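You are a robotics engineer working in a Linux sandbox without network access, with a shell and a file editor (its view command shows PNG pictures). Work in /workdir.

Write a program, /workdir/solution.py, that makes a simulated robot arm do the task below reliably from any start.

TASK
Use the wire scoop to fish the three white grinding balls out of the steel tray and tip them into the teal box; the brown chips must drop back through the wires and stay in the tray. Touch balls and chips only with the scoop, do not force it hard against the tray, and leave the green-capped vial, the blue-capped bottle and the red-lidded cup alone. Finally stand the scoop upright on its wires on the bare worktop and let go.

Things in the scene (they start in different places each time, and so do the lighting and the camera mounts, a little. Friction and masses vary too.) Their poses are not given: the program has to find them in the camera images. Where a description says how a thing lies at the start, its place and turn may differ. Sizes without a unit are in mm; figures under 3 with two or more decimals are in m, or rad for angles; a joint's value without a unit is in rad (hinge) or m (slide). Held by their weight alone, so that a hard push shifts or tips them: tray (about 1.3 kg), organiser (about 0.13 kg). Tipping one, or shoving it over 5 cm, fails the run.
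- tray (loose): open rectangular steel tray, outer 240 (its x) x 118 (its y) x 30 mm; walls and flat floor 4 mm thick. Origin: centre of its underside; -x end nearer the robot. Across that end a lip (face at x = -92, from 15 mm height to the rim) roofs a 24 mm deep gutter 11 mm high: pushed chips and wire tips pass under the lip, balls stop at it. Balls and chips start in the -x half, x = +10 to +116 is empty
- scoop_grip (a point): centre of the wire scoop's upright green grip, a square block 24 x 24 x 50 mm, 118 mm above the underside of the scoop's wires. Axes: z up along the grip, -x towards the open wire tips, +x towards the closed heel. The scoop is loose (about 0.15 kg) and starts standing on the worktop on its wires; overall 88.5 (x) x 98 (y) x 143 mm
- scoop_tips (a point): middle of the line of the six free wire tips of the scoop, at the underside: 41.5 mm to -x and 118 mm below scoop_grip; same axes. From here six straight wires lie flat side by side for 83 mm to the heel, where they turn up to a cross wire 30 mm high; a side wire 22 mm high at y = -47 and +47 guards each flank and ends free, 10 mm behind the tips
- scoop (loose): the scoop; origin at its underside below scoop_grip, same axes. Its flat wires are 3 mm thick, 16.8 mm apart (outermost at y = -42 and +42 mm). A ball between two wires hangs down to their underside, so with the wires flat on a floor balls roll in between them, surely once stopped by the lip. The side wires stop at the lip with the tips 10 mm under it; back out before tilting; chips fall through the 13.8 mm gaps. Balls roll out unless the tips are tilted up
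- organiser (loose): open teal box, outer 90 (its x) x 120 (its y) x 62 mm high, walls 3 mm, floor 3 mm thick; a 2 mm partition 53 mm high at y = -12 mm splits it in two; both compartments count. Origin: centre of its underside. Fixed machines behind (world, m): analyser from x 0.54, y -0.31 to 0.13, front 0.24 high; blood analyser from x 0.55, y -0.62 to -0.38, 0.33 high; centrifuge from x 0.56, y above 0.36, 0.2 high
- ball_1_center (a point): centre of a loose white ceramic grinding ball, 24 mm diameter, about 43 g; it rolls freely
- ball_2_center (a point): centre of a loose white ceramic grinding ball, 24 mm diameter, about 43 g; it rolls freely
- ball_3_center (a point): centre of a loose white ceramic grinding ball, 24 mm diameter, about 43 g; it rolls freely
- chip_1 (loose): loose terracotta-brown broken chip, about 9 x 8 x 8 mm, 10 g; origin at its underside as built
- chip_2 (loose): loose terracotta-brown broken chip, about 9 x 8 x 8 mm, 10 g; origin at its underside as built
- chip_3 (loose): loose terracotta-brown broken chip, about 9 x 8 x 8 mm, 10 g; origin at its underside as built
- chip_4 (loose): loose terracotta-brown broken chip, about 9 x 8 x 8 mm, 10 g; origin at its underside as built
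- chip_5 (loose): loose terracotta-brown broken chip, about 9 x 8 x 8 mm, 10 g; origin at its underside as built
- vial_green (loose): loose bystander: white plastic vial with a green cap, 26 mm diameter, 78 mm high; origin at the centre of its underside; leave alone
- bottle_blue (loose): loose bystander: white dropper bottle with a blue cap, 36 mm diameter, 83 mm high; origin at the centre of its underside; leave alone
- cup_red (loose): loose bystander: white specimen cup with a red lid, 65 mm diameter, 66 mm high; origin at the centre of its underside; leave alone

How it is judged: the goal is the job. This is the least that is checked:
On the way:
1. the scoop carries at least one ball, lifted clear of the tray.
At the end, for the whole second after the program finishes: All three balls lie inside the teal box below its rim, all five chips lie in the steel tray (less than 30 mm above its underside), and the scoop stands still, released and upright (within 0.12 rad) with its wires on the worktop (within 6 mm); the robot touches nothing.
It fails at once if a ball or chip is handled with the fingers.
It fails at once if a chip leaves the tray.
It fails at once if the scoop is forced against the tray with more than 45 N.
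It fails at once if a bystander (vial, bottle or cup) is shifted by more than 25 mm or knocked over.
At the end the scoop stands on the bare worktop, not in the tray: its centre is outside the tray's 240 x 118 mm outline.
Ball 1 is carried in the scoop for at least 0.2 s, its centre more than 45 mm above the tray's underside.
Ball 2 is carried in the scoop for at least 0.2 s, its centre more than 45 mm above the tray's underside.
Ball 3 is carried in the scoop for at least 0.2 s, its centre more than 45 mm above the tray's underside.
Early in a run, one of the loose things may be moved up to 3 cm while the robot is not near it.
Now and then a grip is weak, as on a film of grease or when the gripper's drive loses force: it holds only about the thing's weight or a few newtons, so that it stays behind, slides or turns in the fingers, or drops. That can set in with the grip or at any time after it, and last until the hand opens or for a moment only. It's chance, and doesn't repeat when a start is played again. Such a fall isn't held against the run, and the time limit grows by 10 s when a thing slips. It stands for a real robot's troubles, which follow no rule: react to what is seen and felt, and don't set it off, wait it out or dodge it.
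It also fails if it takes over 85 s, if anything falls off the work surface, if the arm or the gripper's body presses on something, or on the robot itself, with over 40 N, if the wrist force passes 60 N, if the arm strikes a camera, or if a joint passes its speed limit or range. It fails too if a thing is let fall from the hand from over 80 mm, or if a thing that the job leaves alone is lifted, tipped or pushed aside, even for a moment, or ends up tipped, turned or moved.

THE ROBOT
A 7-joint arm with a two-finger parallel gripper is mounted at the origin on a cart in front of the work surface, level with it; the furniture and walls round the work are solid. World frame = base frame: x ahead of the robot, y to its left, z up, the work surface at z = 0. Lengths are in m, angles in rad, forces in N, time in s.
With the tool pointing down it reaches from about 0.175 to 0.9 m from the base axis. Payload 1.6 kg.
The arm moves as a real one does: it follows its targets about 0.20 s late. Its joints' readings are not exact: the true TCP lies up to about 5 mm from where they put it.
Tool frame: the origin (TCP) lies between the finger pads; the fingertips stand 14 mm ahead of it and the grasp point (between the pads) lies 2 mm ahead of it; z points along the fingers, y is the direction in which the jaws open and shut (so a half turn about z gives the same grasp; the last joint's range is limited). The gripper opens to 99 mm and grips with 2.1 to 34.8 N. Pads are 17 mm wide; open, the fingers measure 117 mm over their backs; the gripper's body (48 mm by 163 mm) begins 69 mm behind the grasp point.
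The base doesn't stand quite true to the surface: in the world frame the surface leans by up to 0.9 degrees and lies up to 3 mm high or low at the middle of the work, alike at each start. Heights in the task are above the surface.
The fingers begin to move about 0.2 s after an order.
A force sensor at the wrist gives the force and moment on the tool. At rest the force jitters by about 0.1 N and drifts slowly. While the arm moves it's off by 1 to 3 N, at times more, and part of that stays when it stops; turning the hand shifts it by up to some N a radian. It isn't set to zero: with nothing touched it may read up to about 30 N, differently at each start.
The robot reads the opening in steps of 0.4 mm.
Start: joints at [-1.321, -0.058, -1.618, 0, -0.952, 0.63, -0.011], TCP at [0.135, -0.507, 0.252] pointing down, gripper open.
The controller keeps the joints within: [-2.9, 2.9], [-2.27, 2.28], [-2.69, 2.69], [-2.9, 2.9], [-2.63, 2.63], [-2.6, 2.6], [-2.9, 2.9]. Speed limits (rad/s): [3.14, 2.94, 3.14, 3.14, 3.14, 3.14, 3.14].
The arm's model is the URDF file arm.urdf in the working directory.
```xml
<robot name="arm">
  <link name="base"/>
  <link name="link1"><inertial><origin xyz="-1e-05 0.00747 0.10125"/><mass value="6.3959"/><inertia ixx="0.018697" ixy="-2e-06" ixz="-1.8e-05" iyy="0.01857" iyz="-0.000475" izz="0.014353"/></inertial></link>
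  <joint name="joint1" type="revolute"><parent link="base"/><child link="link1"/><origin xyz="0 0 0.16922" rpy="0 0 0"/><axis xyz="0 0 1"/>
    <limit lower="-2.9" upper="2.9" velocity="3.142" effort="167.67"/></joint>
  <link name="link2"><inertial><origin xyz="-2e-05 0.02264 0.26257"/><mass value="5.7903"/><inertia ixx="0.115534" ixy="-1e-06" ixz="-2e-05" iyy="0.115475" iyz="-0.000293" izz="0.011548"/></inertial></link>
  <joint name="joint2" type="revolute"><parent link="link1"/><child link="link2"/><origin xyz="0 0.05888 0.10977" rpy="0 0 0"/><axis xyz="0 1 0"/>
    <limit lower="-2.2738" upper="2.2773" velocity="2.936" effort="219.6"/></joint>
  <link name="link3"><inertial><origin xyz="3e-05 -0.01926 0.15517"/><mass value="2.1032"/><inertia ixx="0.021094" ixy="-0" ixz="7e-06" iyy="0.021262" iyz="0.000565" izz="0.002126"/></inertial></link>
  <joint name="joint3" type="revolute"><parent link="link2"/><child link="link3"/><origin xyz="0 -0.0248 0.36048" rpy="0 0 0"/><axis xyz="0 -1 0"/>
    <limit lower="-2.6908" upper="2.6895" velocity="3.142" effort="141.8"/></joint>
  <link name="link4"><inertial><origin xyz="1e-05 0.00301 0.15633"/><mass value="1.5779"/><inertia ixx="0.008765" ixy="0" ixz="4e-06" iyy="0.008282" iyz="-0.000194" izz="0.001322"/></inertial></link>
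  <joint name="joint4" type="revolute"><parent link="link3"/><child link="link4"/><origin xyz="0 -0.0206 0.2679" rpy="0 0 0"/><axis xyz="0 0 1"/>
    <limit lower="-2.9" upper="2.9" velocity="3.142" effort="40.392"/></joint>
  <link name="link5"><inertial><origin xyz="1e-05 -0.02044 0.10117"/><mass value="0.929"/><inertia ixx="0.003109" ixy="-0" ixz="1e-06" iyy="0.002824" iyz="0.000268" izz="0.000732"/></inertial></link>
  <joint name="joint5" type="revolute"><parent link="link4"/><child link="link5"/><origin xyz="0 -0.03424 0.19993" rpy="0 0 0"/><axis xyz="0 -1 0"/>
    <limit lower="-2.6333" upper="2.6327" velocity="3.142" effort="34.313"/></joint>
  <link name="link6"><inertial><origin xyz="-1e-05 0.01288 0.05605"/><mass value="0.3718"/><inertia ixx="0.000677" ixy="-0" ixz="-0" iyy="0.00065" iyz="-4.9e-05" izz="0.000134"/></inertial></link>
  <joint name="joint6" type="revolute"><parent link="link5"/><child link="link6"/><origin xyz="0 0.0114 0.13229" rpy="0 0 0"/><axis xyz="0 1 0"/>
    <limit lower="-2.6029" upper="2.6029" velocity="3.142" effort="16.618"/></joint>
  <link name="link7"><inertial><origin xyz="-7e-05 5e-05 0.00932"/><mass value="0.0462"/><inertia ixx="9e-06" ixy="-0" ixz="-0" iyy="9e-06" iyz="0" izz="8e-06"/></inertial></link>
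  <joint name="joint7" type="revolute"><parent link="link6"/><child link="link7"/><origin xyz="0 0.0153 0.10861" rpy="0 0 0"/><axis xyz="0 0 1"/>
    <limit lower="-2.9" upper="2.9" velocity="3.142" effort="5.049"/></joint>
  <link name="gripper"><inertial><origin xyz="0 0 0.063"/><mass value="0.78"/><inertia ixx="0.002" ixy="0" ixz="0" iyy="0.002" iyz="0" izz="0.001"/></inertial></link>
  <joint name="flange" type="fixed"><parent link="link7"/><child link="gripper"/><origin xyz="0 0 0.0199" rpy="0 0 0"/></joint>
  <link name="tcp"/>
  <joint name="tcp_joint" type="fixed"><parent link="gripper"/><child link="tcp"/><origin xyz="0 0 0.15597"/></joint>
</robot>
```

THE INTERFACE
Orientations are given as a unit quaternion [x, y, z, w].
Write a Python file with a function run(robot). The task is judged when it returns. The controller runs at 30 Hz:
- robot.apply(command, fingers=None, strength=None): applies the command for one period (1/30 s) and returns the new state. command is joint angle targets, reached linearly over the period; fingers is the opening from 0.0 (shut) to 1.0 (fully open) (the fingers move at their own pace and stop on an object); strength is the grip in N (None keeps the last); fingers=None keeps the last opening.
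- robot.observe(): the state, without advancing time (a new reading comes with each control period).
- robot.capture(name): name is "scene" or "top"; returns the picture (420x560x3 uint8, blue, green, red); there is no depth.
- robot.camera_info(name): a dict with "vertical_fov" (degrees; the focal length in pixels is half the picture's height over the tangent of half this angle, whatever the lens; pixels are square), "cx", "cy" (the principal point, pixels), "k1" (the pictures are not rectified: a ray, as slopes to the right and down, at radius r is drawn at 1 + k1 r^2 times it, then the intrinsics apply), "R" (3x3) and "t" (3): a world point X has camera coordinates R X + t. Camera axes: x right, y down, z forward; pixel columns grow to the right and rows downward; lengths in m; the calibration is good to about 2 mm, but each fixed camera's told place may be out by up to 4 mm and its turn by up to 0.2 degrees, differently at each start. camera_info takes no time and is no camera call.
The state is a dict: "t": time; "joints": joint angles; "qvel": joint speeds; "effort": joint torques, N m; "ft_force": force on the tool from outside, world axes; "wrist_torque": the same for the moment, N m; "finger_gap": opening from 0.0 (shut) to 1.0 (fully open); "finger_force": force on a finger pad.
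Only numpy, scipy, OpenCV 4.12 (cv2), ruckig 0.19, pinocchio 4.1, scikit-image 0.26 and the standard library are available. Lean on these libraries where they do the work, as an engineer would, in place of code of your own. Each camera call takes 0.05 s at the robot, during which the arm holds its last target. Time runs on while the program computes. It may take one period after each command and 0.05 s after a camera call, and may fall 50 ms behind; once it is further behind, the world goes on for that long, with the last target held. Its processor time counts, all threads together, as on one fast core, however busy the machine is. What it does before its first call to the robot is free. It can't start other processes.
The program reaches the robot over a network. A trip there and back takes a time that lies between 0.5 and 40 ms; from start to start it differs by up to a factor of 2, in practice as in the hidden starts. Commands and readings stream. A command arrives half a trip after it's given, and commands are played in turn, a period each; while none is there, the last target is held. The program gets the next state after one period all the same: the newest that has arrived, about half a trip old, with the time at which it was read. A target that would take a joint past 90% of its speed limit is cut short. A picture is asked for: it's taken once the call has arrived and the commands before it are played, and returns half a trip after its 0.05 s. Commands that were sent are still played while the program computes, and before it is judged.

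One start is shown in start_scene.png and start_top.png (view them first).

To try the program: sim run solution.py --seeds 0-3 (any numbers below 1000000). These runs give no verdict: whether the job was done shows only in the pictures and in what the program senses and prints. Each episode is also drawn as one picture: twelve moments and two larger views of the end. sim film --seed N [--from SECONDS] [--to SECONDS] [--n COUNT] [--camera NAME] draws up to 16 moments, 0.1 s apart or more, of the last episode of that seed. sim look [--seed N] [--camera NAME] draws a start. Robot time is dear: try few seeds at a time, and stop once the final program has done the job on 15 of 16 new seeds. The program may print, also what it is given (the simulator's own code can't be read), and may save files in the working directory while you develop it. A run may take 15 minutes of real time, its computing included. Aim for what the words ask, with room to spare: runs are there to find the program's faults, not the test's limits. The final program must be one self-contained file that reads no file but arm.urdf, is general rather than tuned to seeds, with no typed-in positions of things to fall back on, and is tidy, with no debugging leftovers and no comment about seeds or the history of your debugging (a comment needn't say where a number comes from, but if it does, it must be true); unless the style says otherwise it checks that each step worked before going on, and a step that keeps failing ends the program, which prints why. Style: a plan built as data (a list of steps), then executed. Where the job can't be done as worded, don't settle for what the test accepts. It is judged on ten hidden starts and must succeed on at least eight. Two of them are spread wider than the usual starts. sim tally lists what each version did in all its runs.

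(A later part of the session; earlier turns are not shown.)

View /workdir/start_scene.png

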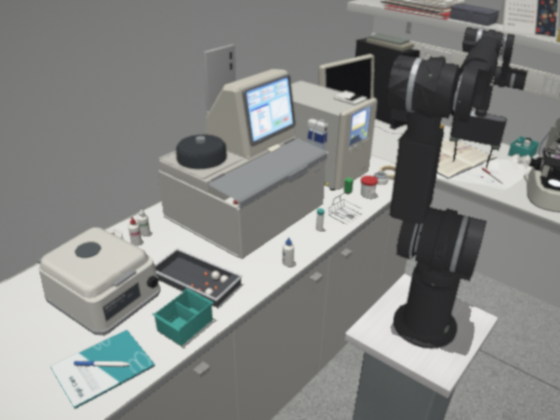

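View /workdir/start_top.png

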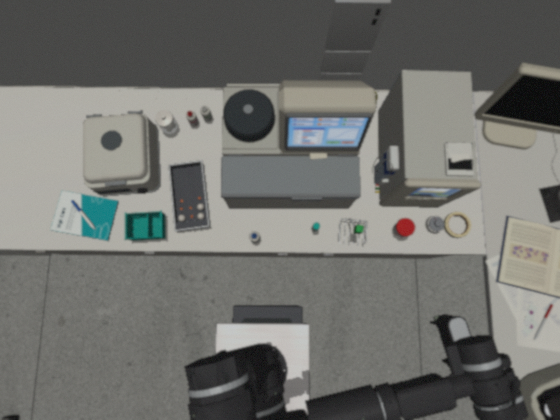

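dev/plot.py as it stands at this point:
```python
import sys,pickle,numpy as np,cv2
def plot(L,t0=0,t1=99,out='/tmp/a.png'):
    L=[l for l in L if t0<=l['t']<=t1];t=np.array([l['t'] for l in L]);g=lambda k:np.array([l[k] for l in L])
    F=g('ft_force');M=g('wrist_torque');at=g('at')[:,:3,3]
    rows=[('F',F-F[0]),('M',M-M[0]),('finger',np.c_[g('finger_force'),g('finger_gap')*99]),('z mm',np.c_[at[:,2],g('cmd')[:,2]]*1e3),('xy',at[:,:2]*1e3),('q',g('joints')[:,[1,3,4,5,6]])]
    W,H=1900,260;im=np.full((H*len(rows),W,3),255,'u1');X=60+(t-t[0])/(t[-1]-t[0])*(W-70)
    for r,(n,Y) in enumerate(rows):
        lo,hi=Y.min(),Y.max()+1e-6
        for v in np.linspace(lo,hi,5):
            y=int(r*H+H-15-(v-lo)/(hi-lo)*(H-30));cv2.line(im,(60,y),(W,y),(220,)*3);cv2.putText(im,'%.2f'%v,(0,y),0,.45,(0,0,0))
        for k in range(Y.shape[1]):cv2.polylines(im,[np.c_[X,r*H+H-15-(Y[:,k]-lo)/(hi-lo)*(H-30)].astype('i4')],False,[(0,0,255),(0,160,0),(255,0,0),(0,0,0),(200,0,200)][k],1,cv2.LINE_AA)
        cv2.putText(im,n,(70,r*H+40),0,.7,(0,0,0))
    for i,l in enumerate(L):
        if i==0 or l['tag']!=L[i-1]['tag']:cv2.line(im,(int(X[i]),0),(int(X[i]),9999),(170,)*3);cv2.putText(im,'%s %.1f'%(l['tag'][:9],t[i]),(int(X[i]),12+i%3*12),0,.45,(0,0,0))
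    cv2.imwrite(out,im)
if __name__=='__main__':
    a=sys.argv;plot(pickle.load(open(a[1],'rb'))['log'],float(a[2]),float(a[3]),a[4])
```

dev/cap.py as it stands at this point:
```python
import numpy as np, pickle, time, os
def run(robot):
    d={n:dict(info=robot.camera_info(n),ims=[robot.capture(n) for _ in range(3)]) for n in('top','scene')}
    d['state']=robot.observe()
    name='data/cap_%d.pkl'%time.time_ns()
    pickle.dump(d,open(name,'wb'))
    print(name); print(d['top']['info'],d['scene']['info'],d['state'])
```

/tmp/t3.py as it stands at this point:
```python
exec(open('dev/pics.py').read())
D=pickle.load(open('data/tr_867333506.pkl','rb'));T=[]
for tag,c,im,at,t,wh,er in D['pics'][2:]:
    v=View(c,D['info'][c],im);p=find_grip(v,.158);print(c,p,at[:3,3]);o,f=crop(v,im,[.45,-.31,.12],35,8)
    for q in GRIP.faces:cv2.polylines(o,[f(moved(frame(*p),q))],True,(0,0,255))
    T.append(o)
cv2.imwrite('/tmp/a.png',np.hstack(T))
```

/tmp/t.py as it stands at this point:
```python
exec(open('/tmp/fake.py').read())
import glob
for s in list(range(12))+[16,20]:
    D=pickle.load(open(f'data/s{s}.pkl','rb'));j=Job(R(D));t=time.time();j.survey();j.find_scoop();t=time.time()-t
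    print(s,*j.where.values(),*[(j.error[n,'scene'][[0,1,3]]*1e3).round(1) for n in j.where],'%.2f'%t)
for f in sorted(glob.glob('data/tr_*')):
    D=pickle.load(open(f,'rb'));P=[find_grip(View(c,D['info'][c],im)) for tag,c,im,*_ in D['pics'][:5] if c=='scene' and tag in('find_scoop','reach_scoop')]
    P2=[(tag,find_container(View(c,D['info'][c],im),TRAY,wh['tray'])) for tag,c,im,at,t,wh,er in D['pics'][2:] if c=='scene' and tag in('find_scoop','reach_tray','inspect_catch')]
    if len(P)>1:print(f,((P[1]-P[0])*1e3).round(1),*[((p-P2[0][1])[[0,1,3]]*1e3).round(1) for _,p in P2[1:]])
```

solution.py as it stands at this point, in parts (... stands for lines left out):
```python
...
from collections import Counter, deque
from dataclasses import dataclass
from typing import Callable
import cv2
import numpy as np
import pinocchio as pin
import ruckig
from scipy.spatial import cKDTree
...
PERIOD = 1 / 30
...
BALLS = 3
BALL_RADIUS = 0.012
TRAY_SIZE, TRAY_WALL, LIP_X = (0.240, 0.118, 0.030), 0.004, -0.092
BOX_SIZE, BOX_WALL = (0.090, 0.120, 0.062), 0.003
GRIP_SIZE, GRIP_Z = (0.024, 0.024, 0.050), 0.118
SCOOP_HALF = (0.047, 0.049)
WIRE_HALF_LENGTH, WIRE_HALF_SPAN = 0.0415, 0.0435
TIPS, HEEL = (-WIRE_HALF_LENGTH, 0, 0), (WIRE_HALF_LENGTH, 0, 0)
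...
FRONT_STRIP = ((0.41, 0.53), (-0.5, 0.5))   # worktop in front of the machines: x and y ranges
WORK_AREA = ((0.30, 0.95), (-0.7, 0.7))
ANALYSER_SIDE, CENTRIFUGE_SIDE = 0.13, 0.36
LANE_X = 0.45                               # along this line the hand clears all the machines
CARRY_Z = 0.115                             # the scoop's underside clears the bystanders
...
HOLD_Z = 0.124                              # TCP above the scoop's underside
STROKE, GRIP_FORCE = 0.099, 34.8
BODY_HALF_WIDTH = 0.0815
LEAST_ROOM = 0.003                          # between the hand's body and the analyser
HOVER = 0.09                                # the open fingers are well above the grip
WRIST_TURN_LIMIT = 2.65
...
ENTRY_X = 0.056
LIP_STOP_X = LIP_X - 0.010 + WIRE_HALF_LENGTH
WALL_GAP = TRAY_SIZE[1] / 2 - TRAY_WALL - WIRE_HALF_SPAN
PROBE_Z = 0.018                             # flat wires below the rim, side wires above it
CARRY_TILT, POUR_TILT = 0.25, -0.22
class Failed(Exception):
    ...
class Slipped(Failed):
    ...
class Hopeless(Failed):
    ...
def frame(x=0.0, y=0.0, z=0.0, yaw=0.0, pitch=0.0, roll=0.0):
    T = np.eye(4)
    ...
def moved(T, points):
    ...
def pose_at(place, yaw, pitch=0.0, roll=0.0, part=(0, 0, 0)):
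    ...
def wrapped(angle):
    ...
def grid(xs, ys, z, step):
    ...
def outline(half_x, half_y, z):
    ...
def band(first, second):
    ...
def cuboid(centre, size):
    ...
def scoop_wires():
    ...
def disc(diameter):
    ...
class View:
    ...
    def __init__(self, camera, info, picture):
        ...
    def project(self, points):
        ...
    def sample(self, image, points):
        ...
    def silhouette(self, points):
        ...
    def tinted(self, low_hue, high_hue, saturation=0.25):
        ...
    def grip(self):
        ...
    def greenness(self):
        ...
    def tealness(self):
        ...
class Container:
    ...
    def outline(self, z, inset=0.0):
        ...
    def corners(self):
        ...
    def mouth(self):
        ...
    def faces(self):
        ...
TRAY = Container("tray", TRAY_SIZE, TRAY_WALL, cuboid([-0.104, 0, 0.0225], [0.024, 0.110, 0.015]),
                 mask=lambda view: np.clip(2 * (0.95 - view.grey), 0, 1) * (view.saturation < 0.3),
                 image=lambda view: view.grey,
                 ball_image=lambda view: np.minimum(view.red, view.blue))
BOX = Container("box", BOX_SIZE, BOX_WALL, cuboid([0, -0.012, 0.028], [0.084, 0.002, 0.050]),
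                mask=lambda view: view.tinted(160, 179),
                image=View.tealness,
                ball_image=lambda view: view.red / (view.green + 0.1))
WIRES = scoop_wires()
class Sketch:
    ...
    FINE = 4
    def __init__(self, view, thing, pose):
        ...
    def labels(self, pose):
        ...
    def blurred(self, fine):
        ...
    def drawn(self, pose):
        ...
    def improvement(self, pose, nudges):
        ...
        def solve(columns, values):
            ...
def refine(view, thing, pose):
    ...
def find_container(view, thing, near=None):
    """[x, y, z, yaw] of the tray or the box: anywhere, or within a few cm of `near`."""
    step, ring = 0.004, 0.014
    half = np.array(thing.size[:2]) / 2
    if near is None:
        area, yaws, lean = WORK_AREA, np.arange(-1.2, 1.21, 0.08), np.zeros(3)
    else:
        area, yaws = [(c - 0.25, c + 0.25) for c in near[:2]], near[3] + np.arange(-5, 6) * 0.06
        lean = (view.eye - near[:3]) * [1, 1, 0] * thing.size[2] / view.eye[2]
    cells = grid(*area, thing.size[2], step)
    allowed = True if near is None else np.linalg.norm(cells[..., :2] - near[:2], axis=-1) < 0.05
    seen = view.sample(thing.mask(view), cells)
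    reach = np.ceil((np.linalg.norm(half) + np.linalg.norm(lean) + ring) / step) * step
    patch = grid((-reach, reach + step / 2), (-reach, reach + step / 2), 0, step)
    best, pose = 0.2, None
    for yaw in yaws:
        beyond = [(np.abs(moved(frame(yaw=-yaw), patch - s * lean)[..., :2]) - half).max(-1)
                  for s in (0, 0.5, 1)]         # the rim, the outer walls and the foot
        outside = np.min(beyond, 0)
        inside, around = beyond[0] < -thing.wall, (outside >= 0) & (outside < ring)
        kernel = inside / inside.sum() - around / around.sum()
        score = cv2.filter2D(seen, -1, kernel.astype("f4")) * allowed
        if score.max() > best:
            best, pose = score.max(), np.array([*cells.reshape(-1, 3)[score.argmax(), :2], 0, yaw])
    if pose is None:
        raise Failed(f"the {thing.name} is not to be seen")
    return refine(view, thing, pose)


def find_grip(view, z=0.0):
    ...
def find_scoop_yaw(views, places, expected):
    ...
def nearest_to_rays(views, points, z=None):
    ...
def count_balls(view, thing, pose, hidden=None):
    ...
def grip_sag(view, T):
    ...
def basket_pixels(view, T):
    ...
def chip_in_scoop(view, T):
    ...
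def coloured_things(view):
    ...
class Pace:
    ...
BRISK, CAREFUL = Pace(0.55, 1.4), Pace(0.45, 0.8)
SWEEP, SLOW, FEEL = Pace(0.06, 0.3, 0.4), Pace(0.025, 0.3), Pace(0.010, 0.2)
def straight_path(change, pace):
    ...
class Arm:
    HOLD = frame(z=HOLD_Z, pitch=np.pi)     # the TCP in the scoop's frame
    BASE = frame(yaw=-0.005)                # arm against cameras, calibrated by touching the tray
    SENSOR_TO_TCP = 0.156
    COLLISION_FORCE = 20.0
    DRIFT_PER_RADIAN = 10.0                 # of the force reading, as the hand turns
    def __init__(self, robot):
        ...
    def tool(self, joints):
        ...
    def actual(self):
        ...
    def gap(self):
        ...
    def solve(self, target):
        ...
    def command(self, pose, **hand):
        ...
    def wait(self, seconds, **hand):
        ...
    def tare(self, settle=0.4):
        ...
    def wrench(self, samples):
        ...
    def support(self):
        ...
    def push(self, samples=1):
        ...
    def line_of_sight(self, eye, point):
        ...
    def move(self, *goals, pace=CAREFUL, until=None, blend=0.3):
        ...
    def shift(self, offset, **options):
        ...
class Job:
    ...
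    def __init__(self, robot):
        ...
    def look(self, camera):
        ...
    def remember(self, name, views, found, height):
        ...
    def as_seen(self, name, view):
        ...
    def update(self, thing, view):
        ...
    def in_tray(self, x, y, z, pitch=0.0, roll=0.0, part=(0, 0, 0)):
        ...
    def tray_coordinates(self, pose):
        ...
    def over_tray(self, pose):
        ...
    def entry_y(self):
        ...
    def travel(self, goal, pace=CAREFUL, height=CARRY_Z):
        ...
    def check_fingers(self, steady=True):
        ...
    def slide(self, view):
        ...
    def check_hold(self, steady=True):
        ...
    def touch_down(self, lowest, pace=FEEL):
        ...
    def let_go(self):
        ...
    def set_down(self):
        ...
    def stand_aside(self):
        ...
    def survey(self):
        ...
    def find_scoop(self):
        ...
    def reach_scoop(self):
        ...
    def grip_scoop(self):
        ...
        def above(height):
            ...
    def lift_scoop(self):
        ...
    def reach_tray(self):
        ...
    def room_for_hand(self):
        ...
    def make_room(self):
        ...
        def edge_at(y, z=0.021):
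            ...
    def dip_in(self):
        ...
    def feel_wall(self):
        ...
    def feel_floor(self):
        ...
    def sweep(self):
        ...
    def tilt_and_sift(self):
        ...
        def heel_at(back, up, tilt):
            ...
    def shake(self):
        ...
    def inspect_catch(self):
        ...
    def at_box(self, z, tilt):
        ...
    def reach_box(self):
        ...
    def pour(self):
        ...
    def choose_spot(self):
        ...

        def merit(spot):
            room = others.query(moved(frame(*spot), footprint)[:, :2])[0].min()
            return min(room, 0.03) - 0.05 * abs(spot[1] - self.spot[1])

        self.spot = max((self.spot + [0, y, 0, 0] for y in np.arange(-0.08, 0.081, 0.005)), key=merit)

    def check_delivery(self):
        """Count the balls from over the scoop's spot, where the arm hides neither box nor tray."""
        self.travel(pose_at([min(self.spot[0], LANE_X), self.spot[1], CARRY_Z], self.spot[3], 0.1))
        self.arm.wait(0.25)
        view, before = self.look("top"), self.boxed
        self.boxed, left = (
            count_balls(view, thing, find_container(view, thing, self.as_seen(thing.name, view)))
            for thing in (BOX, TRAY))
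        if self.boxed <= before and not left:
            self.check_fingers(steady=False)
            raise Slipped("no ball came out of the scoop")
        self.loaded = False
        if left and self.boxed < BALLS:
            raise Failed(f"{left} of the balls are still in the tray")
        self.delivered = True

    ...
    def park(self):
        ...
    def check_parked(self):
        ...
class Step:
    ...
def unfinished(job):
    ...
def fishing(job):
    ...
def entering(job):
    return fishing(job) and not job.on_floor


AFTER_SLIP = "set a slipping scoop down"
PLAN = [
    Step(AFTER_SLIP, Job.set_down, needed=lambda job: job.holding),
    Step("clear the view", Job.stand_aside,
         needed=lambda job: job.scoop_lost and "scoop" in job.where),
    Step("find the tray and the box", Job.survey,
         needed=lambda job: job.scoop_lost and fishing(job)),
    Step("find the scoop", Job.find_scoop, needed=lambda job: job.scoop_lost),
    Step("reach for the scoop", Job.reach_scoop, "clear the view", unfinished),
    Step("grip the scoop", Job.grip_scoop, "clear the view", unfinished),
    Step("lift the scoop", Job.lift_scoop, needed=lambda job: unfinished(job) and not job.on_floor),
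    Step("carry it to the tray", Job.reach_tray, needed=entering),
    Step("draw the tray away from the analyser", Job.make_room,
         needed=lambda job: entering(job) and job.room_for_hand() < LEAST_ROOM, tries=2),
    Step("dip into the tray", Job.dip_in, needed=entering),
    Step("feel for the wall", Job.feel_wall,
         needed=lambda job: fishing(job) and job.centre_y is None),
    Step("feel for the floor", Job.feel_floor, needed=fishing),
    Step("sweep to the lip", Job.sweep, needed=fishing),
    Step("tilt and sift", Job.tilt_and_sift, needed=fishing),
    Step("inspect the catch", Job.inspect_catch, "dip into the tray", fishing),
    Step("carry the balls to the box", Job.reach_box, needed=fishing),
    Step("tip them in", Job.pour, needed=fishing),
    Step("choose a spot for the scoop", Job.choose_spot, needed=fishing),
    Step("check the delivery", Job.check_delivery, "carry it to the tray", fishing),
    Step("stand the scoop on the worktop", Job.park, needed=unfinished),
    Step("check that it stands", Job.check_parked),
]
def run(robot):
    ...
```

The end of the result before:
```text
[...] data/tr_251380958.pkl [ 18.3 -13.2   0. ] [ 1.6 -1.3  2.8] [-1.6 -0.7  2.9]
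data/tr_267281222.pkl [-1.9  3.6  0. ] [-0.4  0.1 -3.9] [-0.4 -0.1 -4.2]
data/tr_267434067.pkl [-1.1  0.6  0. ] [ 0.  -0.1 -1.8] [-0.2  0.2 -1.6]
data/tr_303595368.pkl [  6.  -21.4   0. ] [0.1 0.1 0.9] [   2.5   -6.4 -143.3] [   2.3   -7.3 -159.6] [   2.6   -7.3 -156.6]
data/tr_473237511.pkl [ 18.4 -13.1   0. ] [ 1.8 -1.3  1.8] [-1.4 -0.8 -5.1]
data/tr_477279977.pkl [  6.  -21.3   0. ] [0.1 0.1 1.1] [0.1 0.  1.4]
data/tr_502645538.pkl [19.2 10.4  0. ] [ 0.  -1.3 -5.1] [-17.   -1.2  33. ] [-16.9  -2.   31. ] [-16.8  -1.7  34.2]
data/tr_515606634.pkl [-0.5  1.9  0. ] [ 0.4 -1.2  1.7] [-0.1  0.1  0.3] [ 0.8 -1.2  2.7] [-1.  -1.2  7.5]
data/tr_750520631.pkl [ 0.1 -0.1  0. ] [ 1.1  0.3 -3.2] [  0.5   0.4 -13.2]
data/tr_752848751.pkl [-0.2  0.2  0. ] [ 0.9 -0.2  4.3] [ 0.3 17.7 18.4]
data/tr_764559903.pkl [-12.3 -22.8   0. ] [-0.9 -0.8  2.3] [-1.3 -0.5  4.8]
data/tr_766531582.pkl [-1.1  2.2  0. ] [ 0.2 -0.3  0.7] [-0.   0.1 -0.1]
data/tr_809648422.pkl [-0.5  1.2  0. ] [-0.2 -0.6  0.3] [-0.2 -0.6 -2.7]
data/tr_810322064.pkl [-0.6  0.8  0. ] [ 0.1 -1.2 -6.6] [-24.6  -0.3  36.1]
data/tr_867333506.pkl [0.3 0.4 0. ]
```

```bash
cd /workdir; python3 dev/plot.py data/tr_810322064.pkl 12 30 /tmp/a0.png; cat > /tmp/t3.py <<'E'
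exec(open('dev/pics.py').read())
D=pickle.load(open('data/tr_810322064.pkl','rb'));T=[]
for tag,c,im,at,t,wh,er in D['pics'][2:]:
  if tag in('find_scoop','reach_tray','inspect_catch','check_delivery'):
    v=View(c,D['info'][c],im);p=find_container(v,TRAY,wh['tray']);print(c,tag,p);o,f=crop(v,im,[.66,.28,.02],60,3.1)
    cv2.polylines(o,[f(moved(frame(*p),TRAY.outline(.03)))],True,(0,0,255));T.append(o)
cv2.imwrite('/tmp/a.png',np.hstack(T))
E
python3 /tmp/t3.py
```

View /tmp/a.png

View /tmp/a0.png

```text
top find_scoop [0.6497 0.2818 0.     0.0118]
scene find_scoop [0.6484 0.2776 0.     0.0081]
scene reach_tray [0.6485 0.2764 0.     0.0015]
scene inspect_catch [0.6237 0.2774 0.     0.0442]
top check_delivery [0.6445 0.2817 0.     0.0453]
```

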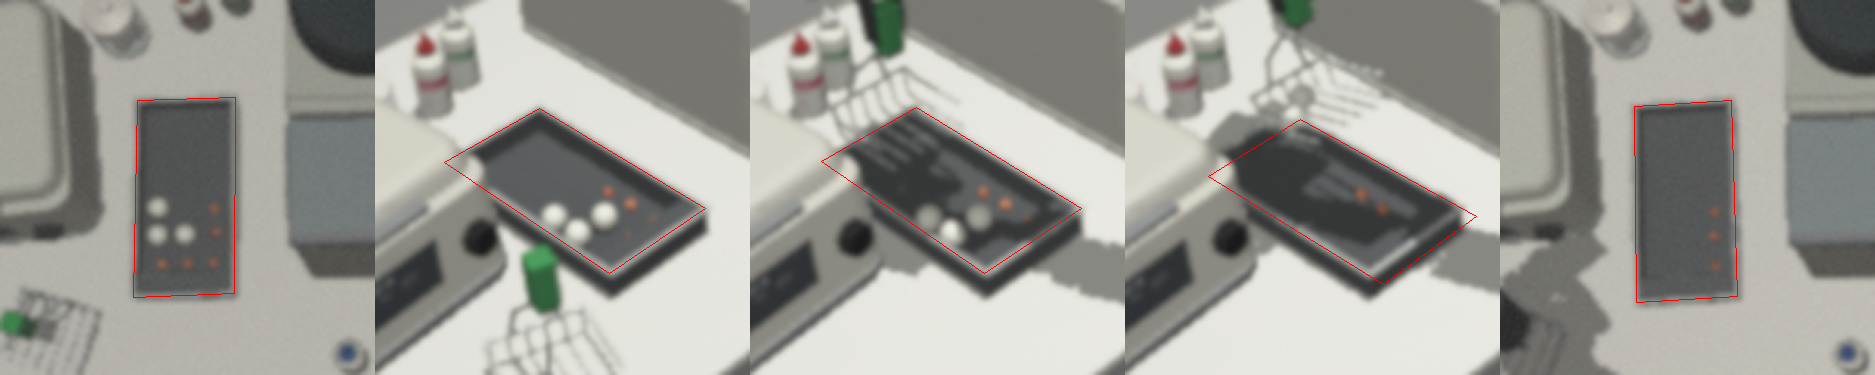

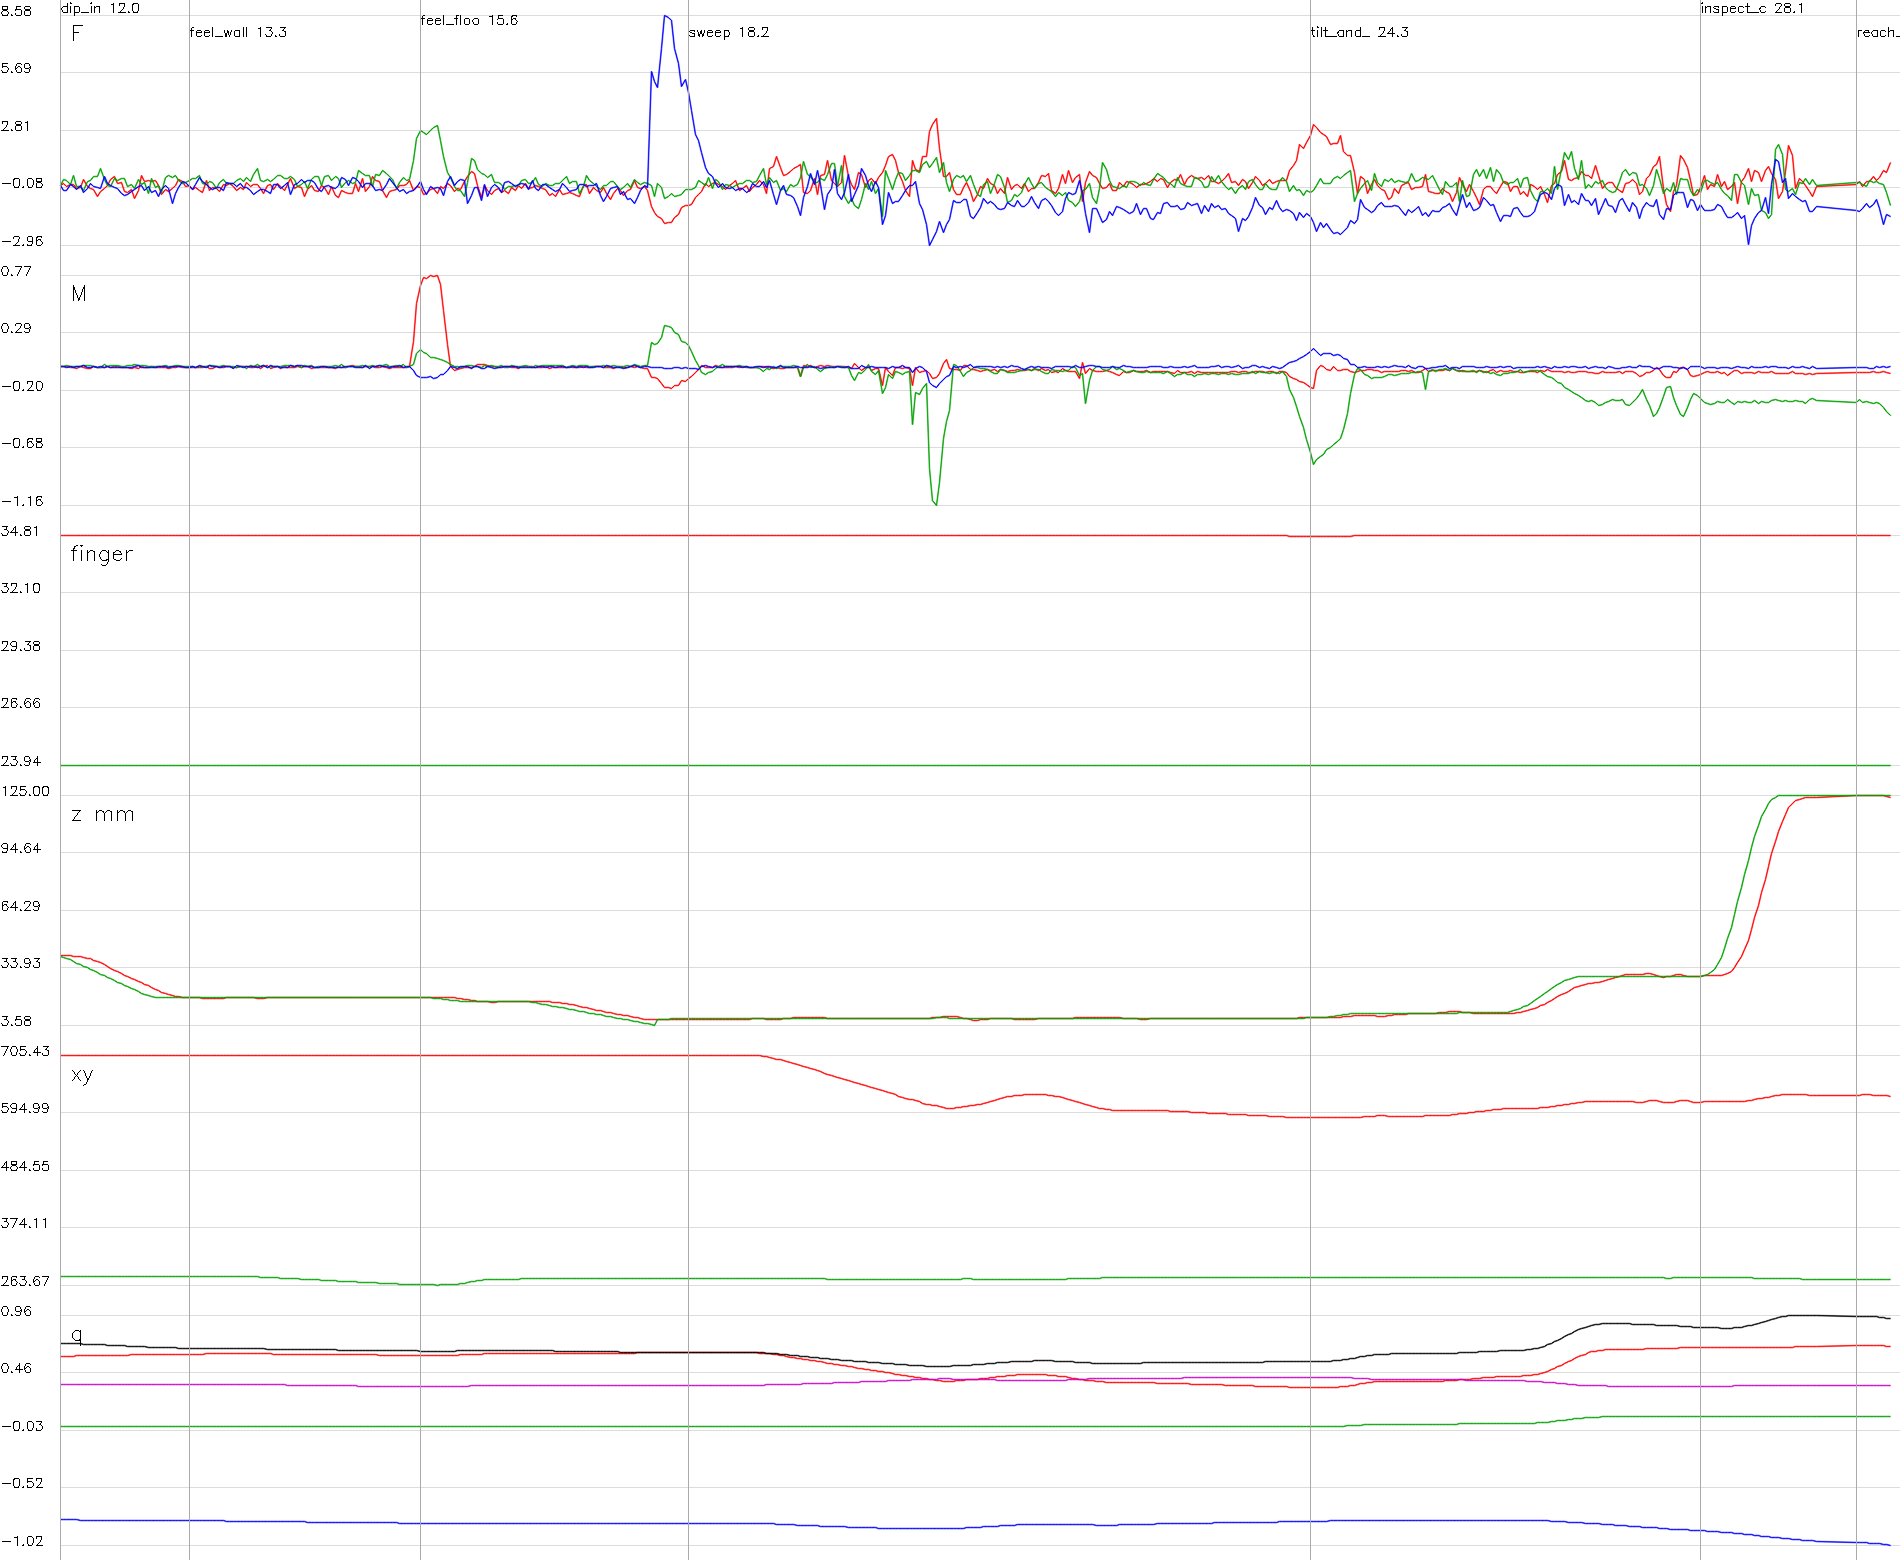

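```bash
cd /workdir; python3 - <<'E'
exec(open('/tmp/ed.py').read())
rep('''        kernel = inside / inside.sum() - around / around.sum()
''','''        kernel = inside / inside.sum() - around / around.sum()
        if thing is TRAY:       # shadows blur its outline, but its rim stays brighter than its inside
            rim, within = ~inside & (beyond[0] < 0), inside & (beyond[0] > -0.014)
            kernel = 0.4 * kernel + within / within.sum() - rim / rim.sum()
''')
rep("best, pose = 0.2, None","best, pose = 0.15, None")
rep("step, ring = 0.004, 0.014","step, ring = 0.003, 0.014")
rep("np.arange(-1.2, 1.21, 0.08)","np.arange(-0.9, 0.91, 0.06)")
rep("near[3] + np.arange(-5, 6) * 0.06","near[3] + np.arange(-6, 7) * 0.04")
save()
E
sed -i "s/; print(d\['top'\].*//" dev/cap.py; sim run dev/cap.py --seeds 100-127 | awk '/^seed/{s=$2} /data\/cap/{gsub(":","",s); system("mv " $1 " data/s" s ".pkl")}'
sed -i 's/+\[16,20\]/+[16,20]+list(range(100,128))/' /tmp/t.py; python3 /tmp/t.py
```

```text
0 [ 0.5569  0.2382  0.     -0.0008] [ 0.4763  0.442   0.     -0.0534] [ 0.4491 -0.2666  0.     -0.1116] [ 5.7 -1.3  4.6] [ 4.3  0.6 -2.4] [ 5.7 -1.8  0. ] 0.80
1 [0.5388 0.2428 0.     0.1684] [ 0.4618 -0.3432  0.      0.1253] [ 0.4862  0.4006  0.     -0.2616] [-2.9  1.5  4.4] [ -5.    3.2 -18.8] [-4.2  4.3  0. ] 0.85
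2 [0.5621 0.245  0.     0.0131] [0.5127 0.4475 0.     0.    ] [ 0.4643 -0.4104  0.     -0.2016] [ 4.6 -4.2  2.7] [1.6 0.6 5.3] [ 4.5 -8.7  0. ] 0.81
3 [0.5817 0.248  0.     0.1027] [0.47   0.415  0.     0.0972] [ 0.4645 -0.2824  0.     -0.0216] [-4.   0.2  6.3] [-5.3  0.6 -3.2] [-6.8  6.4  0. ] 0.81
4 [0.5636 0.2619 0.     0.0131] [ 0.4621 -0.28    0.     -0.0109] [ 0.4792  0.452   0.     -0.0816] [-3.5  0.7  1.9] [-6.6  3.3 -2.8] [-3.7  3.2  0. ] 0.82
5 [0.6679 0.224  0.     0.0487] [ 0.4788 -0.3799  0.     -0.042 ] [ 0.4745  0.4602  0.     -0.3216] [-5.6  0.7  2.6] [ -7.9   6.4 -14. ] [-5.   2.8  0. ] 0.82
6 [0.6558 0.2588 0.     0.0672] [ 0.4719 -0.35    0.      0.1262] [ 0.4623  0.4676  0.     -0.3216] [-5.6  1.6  4.7] [ -5.5   3.3 -11. ] [-5.8  2.8  0. ] 0.83
7 [0.6088 0.2703 0.     0.0392] [ 0.4731 -0.2785  0.      0.0764] [0.5119 0.4281 0.     0.1884] [ 2.1 -0.8  3.1] [ 2.3 -3.   3.7] [1.  3.4 0. ] 0.78
8 [0.6461 0.2606 0.     0.1387] [ 0.4618 -0.294   0.     -0.0326] [ 0.4878  0.394   0.     -0.3216] [-6.7  2.3  5.3] [-8.   6.8 -3.4] [-6.7  7.1  0. ] 0.80
9 [0.6552 0.2392 0.     0.1354] [0.4968 0.4372 0.     0.082 ] [ 0.4722 -0.3205  0.      0.2484] [ 3.1 -0.7  3.9] [ 1.9 -0.5 -7.8] [ 3.1 -1.   0. ] 0.84
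10 [0.6298 0.2539 0.     0.0214] [ 0.4781  0.4135  0.     -0.0111] [ 0.466  -0.369   0.     -0.0516] [-2.1  2.3  4. ] [-3.1  2.7  0.1] [-1.5  3.1  0. ] 0.78
11 [0.5327 0.2718 0.     0.0012] [ 0.4794  0.4286  0.     -0.0159] [ 0.4501 -0.2667  0.     -0.1116] [-1.7 -0.9 -0.3] [-3.6  2.3 -1.1] [-3.1  2.2  0. ] 0.74
16 [0.5359 0.2594 0.     0.0587] [0.4796 0.429  0.     0.0493] [ 0.4552 -0.3163  0.      0.1884] [-0.8 -4.3  5.5] [-2.8 -2.3 -4.3] [ 0.4 -5.9  0. ] 0.75
20 [0.5333 0.2288 0.     0.0935] [ 0.4719  0.405   0.     -0.121 ] [ 0.4743 -0.3907  0.      0.0984] [-1.4  3.1  6.8] [-5.2  5.6  0.2] [-3.2  5.8  0. ] 0.77
100 [0.6396 0.2163 0.     0.0046] [ 0.4714 -0.3427  0.      0.1267] [0.5117 0.3818 0.     0.0384] [-4.9  1.5  6.1] [ -5.6   4.4 -15.6] [-4.5  6.   0. ] 0.79
101 [0.5389 0.2267 0.     0.105 ] [ 0.5024  0.4114  0.     -0.0811] [ 0.4662 -0.3796  0.      0.1284] [-1.6 -2.5  3.6] [-2.1 -1.3 -4.6] [-4.   1.4  0. ] 0.77
102 [0.6442 0.26   0.     0.0528] [ 0.4733  0.4245  0.     -0.1011] [ 0.4797 -0.4185  0.     -0.2016] [ 4.  -1.   5.3] [0.7 2.6 5.2] [ 3.5 -1.5  0. ] 0.76
103 [0.6186 0.2719 0.     0.1525] [ 0.4777  0.4304  0.     -0.1142] [ 0.4676 -0.328   0.0121  0.3684] [-2.1  7.   4.8] [-2.4  7.3 -1.3] [2.7 1.7 0. ] 0.77
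104 [0.5499 0.277  0.     0.0202] [ 0.4704 -0.3667  0.     -0.0021] [0.4784 0.4313 0.     0.1884] [-3.4  0.4  3.9] [-6.9  7.3 -8.8] [-4.1  2.6  0. ] 0.80
105 [0.6678 0.2694 0.     0.0905] [ 0.4727 -0.2817  0.      0.1048] [0.448  0.3376 0.0159 0.0084] [-3.9  6.6  1.8] [-6.7 11.4  2.8] [3.3 1.4 0. ] 0.81
106 [0.5437 0.1967 0.     0.0805] [0.4866 0.3799 0.     0.1138] [ 0.467  -0.3689  0.     -0.1716] [-4.3  0.3  4.4] [-4.3  2.1 -2.6] [-6.   2.2  0. ] 0.76
107 [0.5649 0.2274 0.     0.1302] [ 0.4634 -0.2653  0.     -0.0011] [0.4725 0.369  0.     0.1584] [-2.4 -0.5  4.2] [ -5.1   2.4 -12.3] [-2.3  3.9  0. ] 0.77
108 [0.6179 0.235  0.     0.0574] [0.4949 0.3903 0.     0.0114] [ 0.461  -0.3428  0.      0.0684] [ 2.6 -1.6  4.7] [ 0.   1.1 -4.8] [-0.1  4.6  0. ] 0.83
109 [0.6602 0.2543 0.     0.0564] [0.4563 0.3607 0.     0.031 ] [ 0.4591 -0.4112  0.      0.1284] [-0.7 -5.6  6. ] [-1.  -6.1 -7.5] [-1.3 -5.3  0. ] 0.78
110 [0.5306 0.2459 0.     0.0847] [ 0.508   0.4294  0.     -0.1049] [ 0.4705 -0.3736  0.     -0.0816] [-4.7  0.1  4.7] [-6.8  2.8  3.8] [-5.5  3.1  0. ] 0.82
111 [0.5996 0.2337 0.     0.112 ] [ 0.4817  0.4289  0.     -0.1245] [ 0.4726 -0.359   0.      0.1584] [-0.5  0.3  3.5] [-3.3  1.7  1.4] [-2.4  4.9  0. ] 0.81
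112 [0.6408 0.2464 0.     0.0023] [ 0.4669 -0.3158  0.      0.163 ] [0.4975 0.4386 0.     0.1284] [-4.6  5.5  3.2] [ -6.2   9.3 -16.4] [-5.   6.7  0. ] 0.83
113 [0.5392 0.2067 0.     0.1062] [0.5195 0.4157 0.     0.0099] [ 0.4802 -0.3512  0.      0.1584] [-0.4  1.6  2.2] [-1.1  1.3  4.5] [-4.7  7.5  0. ] 0.83
114 [0.6737 0.2141 0.     0.1247] [0.4617 0.3895 0.     0.0432] [ 0.4541 -0.3455  0.      0.0084] [-3.2 -3.7  1.4] [-3.6 -4.2 -4.6] [-0.8 -9.   0. ] 0.82
115 [0.533  0.2232 0.     0.1457] [ 0.4689 -0.3768  0.     -0.042 ] [ 0.4934  0.3696  0.     -0.2016] [-3.8  2.7  2. ] [ -6.9   7.4 -14. ] [-5.8  8.8  0. ] 0.85
116 [0.5511 0.2475 0.     0.166 ] [ 0.4613 -0.4003  0.      0.0076] [ 0.4983  0.4353  0.     -0.0216] [-1.3  0.7  2.5] [ -5.6  11.6 -21.1] [-1.4  3.3  0. ] 0.86
117 [0.6682 0.2505 0.     0.0573] [ 0.4518 -0.3785  0.      0.1016] [0.46   0.3915 0.     0.0684] [ 3.1  0.6 -0.1] [  0.6  -0.6 -10.7] [1.7 3.  0. ] 0.81
118 [0.5515 0.2491 0.     0.0363] [ 0.4665 -0.3115  0.      0.0324] [0.481  0.4272 0.     0.3384] [ 1.5 -1.2  0.5] [ -1.9   1.1 -13.5] [1.6 2.6 0. ] 0.82
119 [0.5356 0.2307 0.     0.0258] [ 0.5143  0.4346  0.     -0.0098] [ 0.4663 -0.3014  0.      0.0684] [1.6 3.4 3.6] [0.6 4.  5.1] [-0.4  6.7  0. ] 0.81
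120 [0.6407 0.2212 0.     0.115 ] [ 0.4677 -0.2658  0.      0.1256] [ 0.503   0.3867  0.     -0.4416] [-6.3  1.9  5.7] [-7.3  6.4 -4.7] [-7.8  5.4  0. ] 0.81
121 [0.642  0.2549 0.     0.1007] [ 0.4699 -0.2798  0.      0.0844] [0.4548 0.4229 0.     0.0384] [ 0.3 -3.4  4.9] [ 0.4 -2.9 -6.6] [-0.2 -1.3  0. ] 0.80
122 [0.5426 0.2587 0.     0.0325] [ 0.4652  0.4326  0.     -0.0849] [ 0.4776 -0.3649  0.      0.1584] [-0.8 -2.2  2.8] [-2.  -1.   0.1] [-0.4 -3.2  0. ] 0.78
123 [0.6351 0.2575 0.     0.0312] [ 0.4648 -0.3705  0.      0.0884] [ 0.502   0.4213  0.     -0.1716] [0.8 3.7 3.3] [ 1.1  5.6 -6.9] [-0.7  6.3  0. ] 0.83
124 [0.6473 0.2371 0.     0.1296] [ 0.4838  0.3817  0.     -0.098 ] [ 0.4734 -0.2974  0.      0.2784] [ 0.2 -2.1  7.2] [-0.3 -1.2 -3.7] [-1.1  0.8  0. ] 0.85
125 [0.6643 0.2391 0.     0.0309] [ 0.4646  0.4342  0.     -0.0502] [ 0.478  -0.3934  0.0125  0.0084] [-7.3  4.5  3.9] [-5.3  3.4 -2. ] [-1.4 -0.7  0. ] 0.84
126 [0.539  0.2261 0.     0.1734] [ 0.4617 -0.2677  0.      0.0078] [ 0.5093  0.3809  0.     -0.1716] [-1.6 -1.7  5.2] [-3.1  3.6 -5.7] [-3.8  3.7  0. ] 0.81
127 [0.6069 0.2674 0.     0.1607] [ 0.4929  0.4242  0.     -0.0901] [ 0.4631 -0.2643  0.      0.2784] [2.  1.3 3.3] [ 1.3  3.3 -2.7] [0.4 3.6 0. ] 0.86
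data/tr_251380958.pkl [ 18.3 -13.2   0. ] [ 1.1 -1.2  2.2] [-32.2  -1.6   6.4]
data/tr_267281222.pkl [-1.9  3.6  0. ] [-0.5  0.  -4.2] [-0.4 -0.2 -4.9]
data/tr_267434067.pkl [-1.1  0.6  0. ] [-0.1 -0.  -4.4] [-0.3  0.2 -0.2]
data/tr_303595368.pkl [  6.  -21.4   0. ] [0.  0.1 0.7] [   2.5   -6.3 -143. ] [   2.2   -7.3 -158. ] [   2.4   -7.3 -156.7]
data/tr_473237511.pkl [ 18.4 -13.1   0. ] [ 1.2 -1.2  2.1] [-33.7  -1.9  -2.8]
data/tr_477279977.pkl [  6.  -21.3   0. ] [-0.   0.1  0.5] [0.  0.1 1.5]
data/tr_502645538.pkl [19.2 10.4  0. ] [-0.  -1.1 -5.8] [-17.2  -1.   32.7] [-16.9  -2.   30.5] [-42.8  -2.8  33.4]
data/tr_515606634.pkl [-0.5  1.9  0. ] [ 0.5 -1.1  2.6] [-0.3  0.2 -0.2] [ 0.7 -0.9  1.8] [-21.2  -2.2   5. ]
data/tr_750520631.pkl [ 0.1 -0.1  0. ] [ 1.1  0.2 -2.1] [-16.2  -2.1 -14.3]
data/tr_752848751.pkl [-0.2  0.2  0. ] [0.9 0.1 5. ] [ 0.6 17.7 18.5]
data/tr_764559903.pkl [-12.3 -22.8   0. ] [-1.2 -0.9  2.4] [-1.2 -0.7  6.4]
data/tr_766531582.pkl [-1.1  2.2  0. ] [-31.7  27.1   5.6] [-31.5  26.5   1.6]
data/tr_809648422.pkl [-0.5  1.2  0. ] [-0.2 -0.7 -0.5] [-0.2 -0.7 -4.5]
data/tr_810322064.pkl [-0.6  0.8  0. ] [ 0.6 -1.2 -6.2] [-35.3  -0.6  35. ]
data/tr_867333506.pkl [0.3 0.4 0. ]
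```

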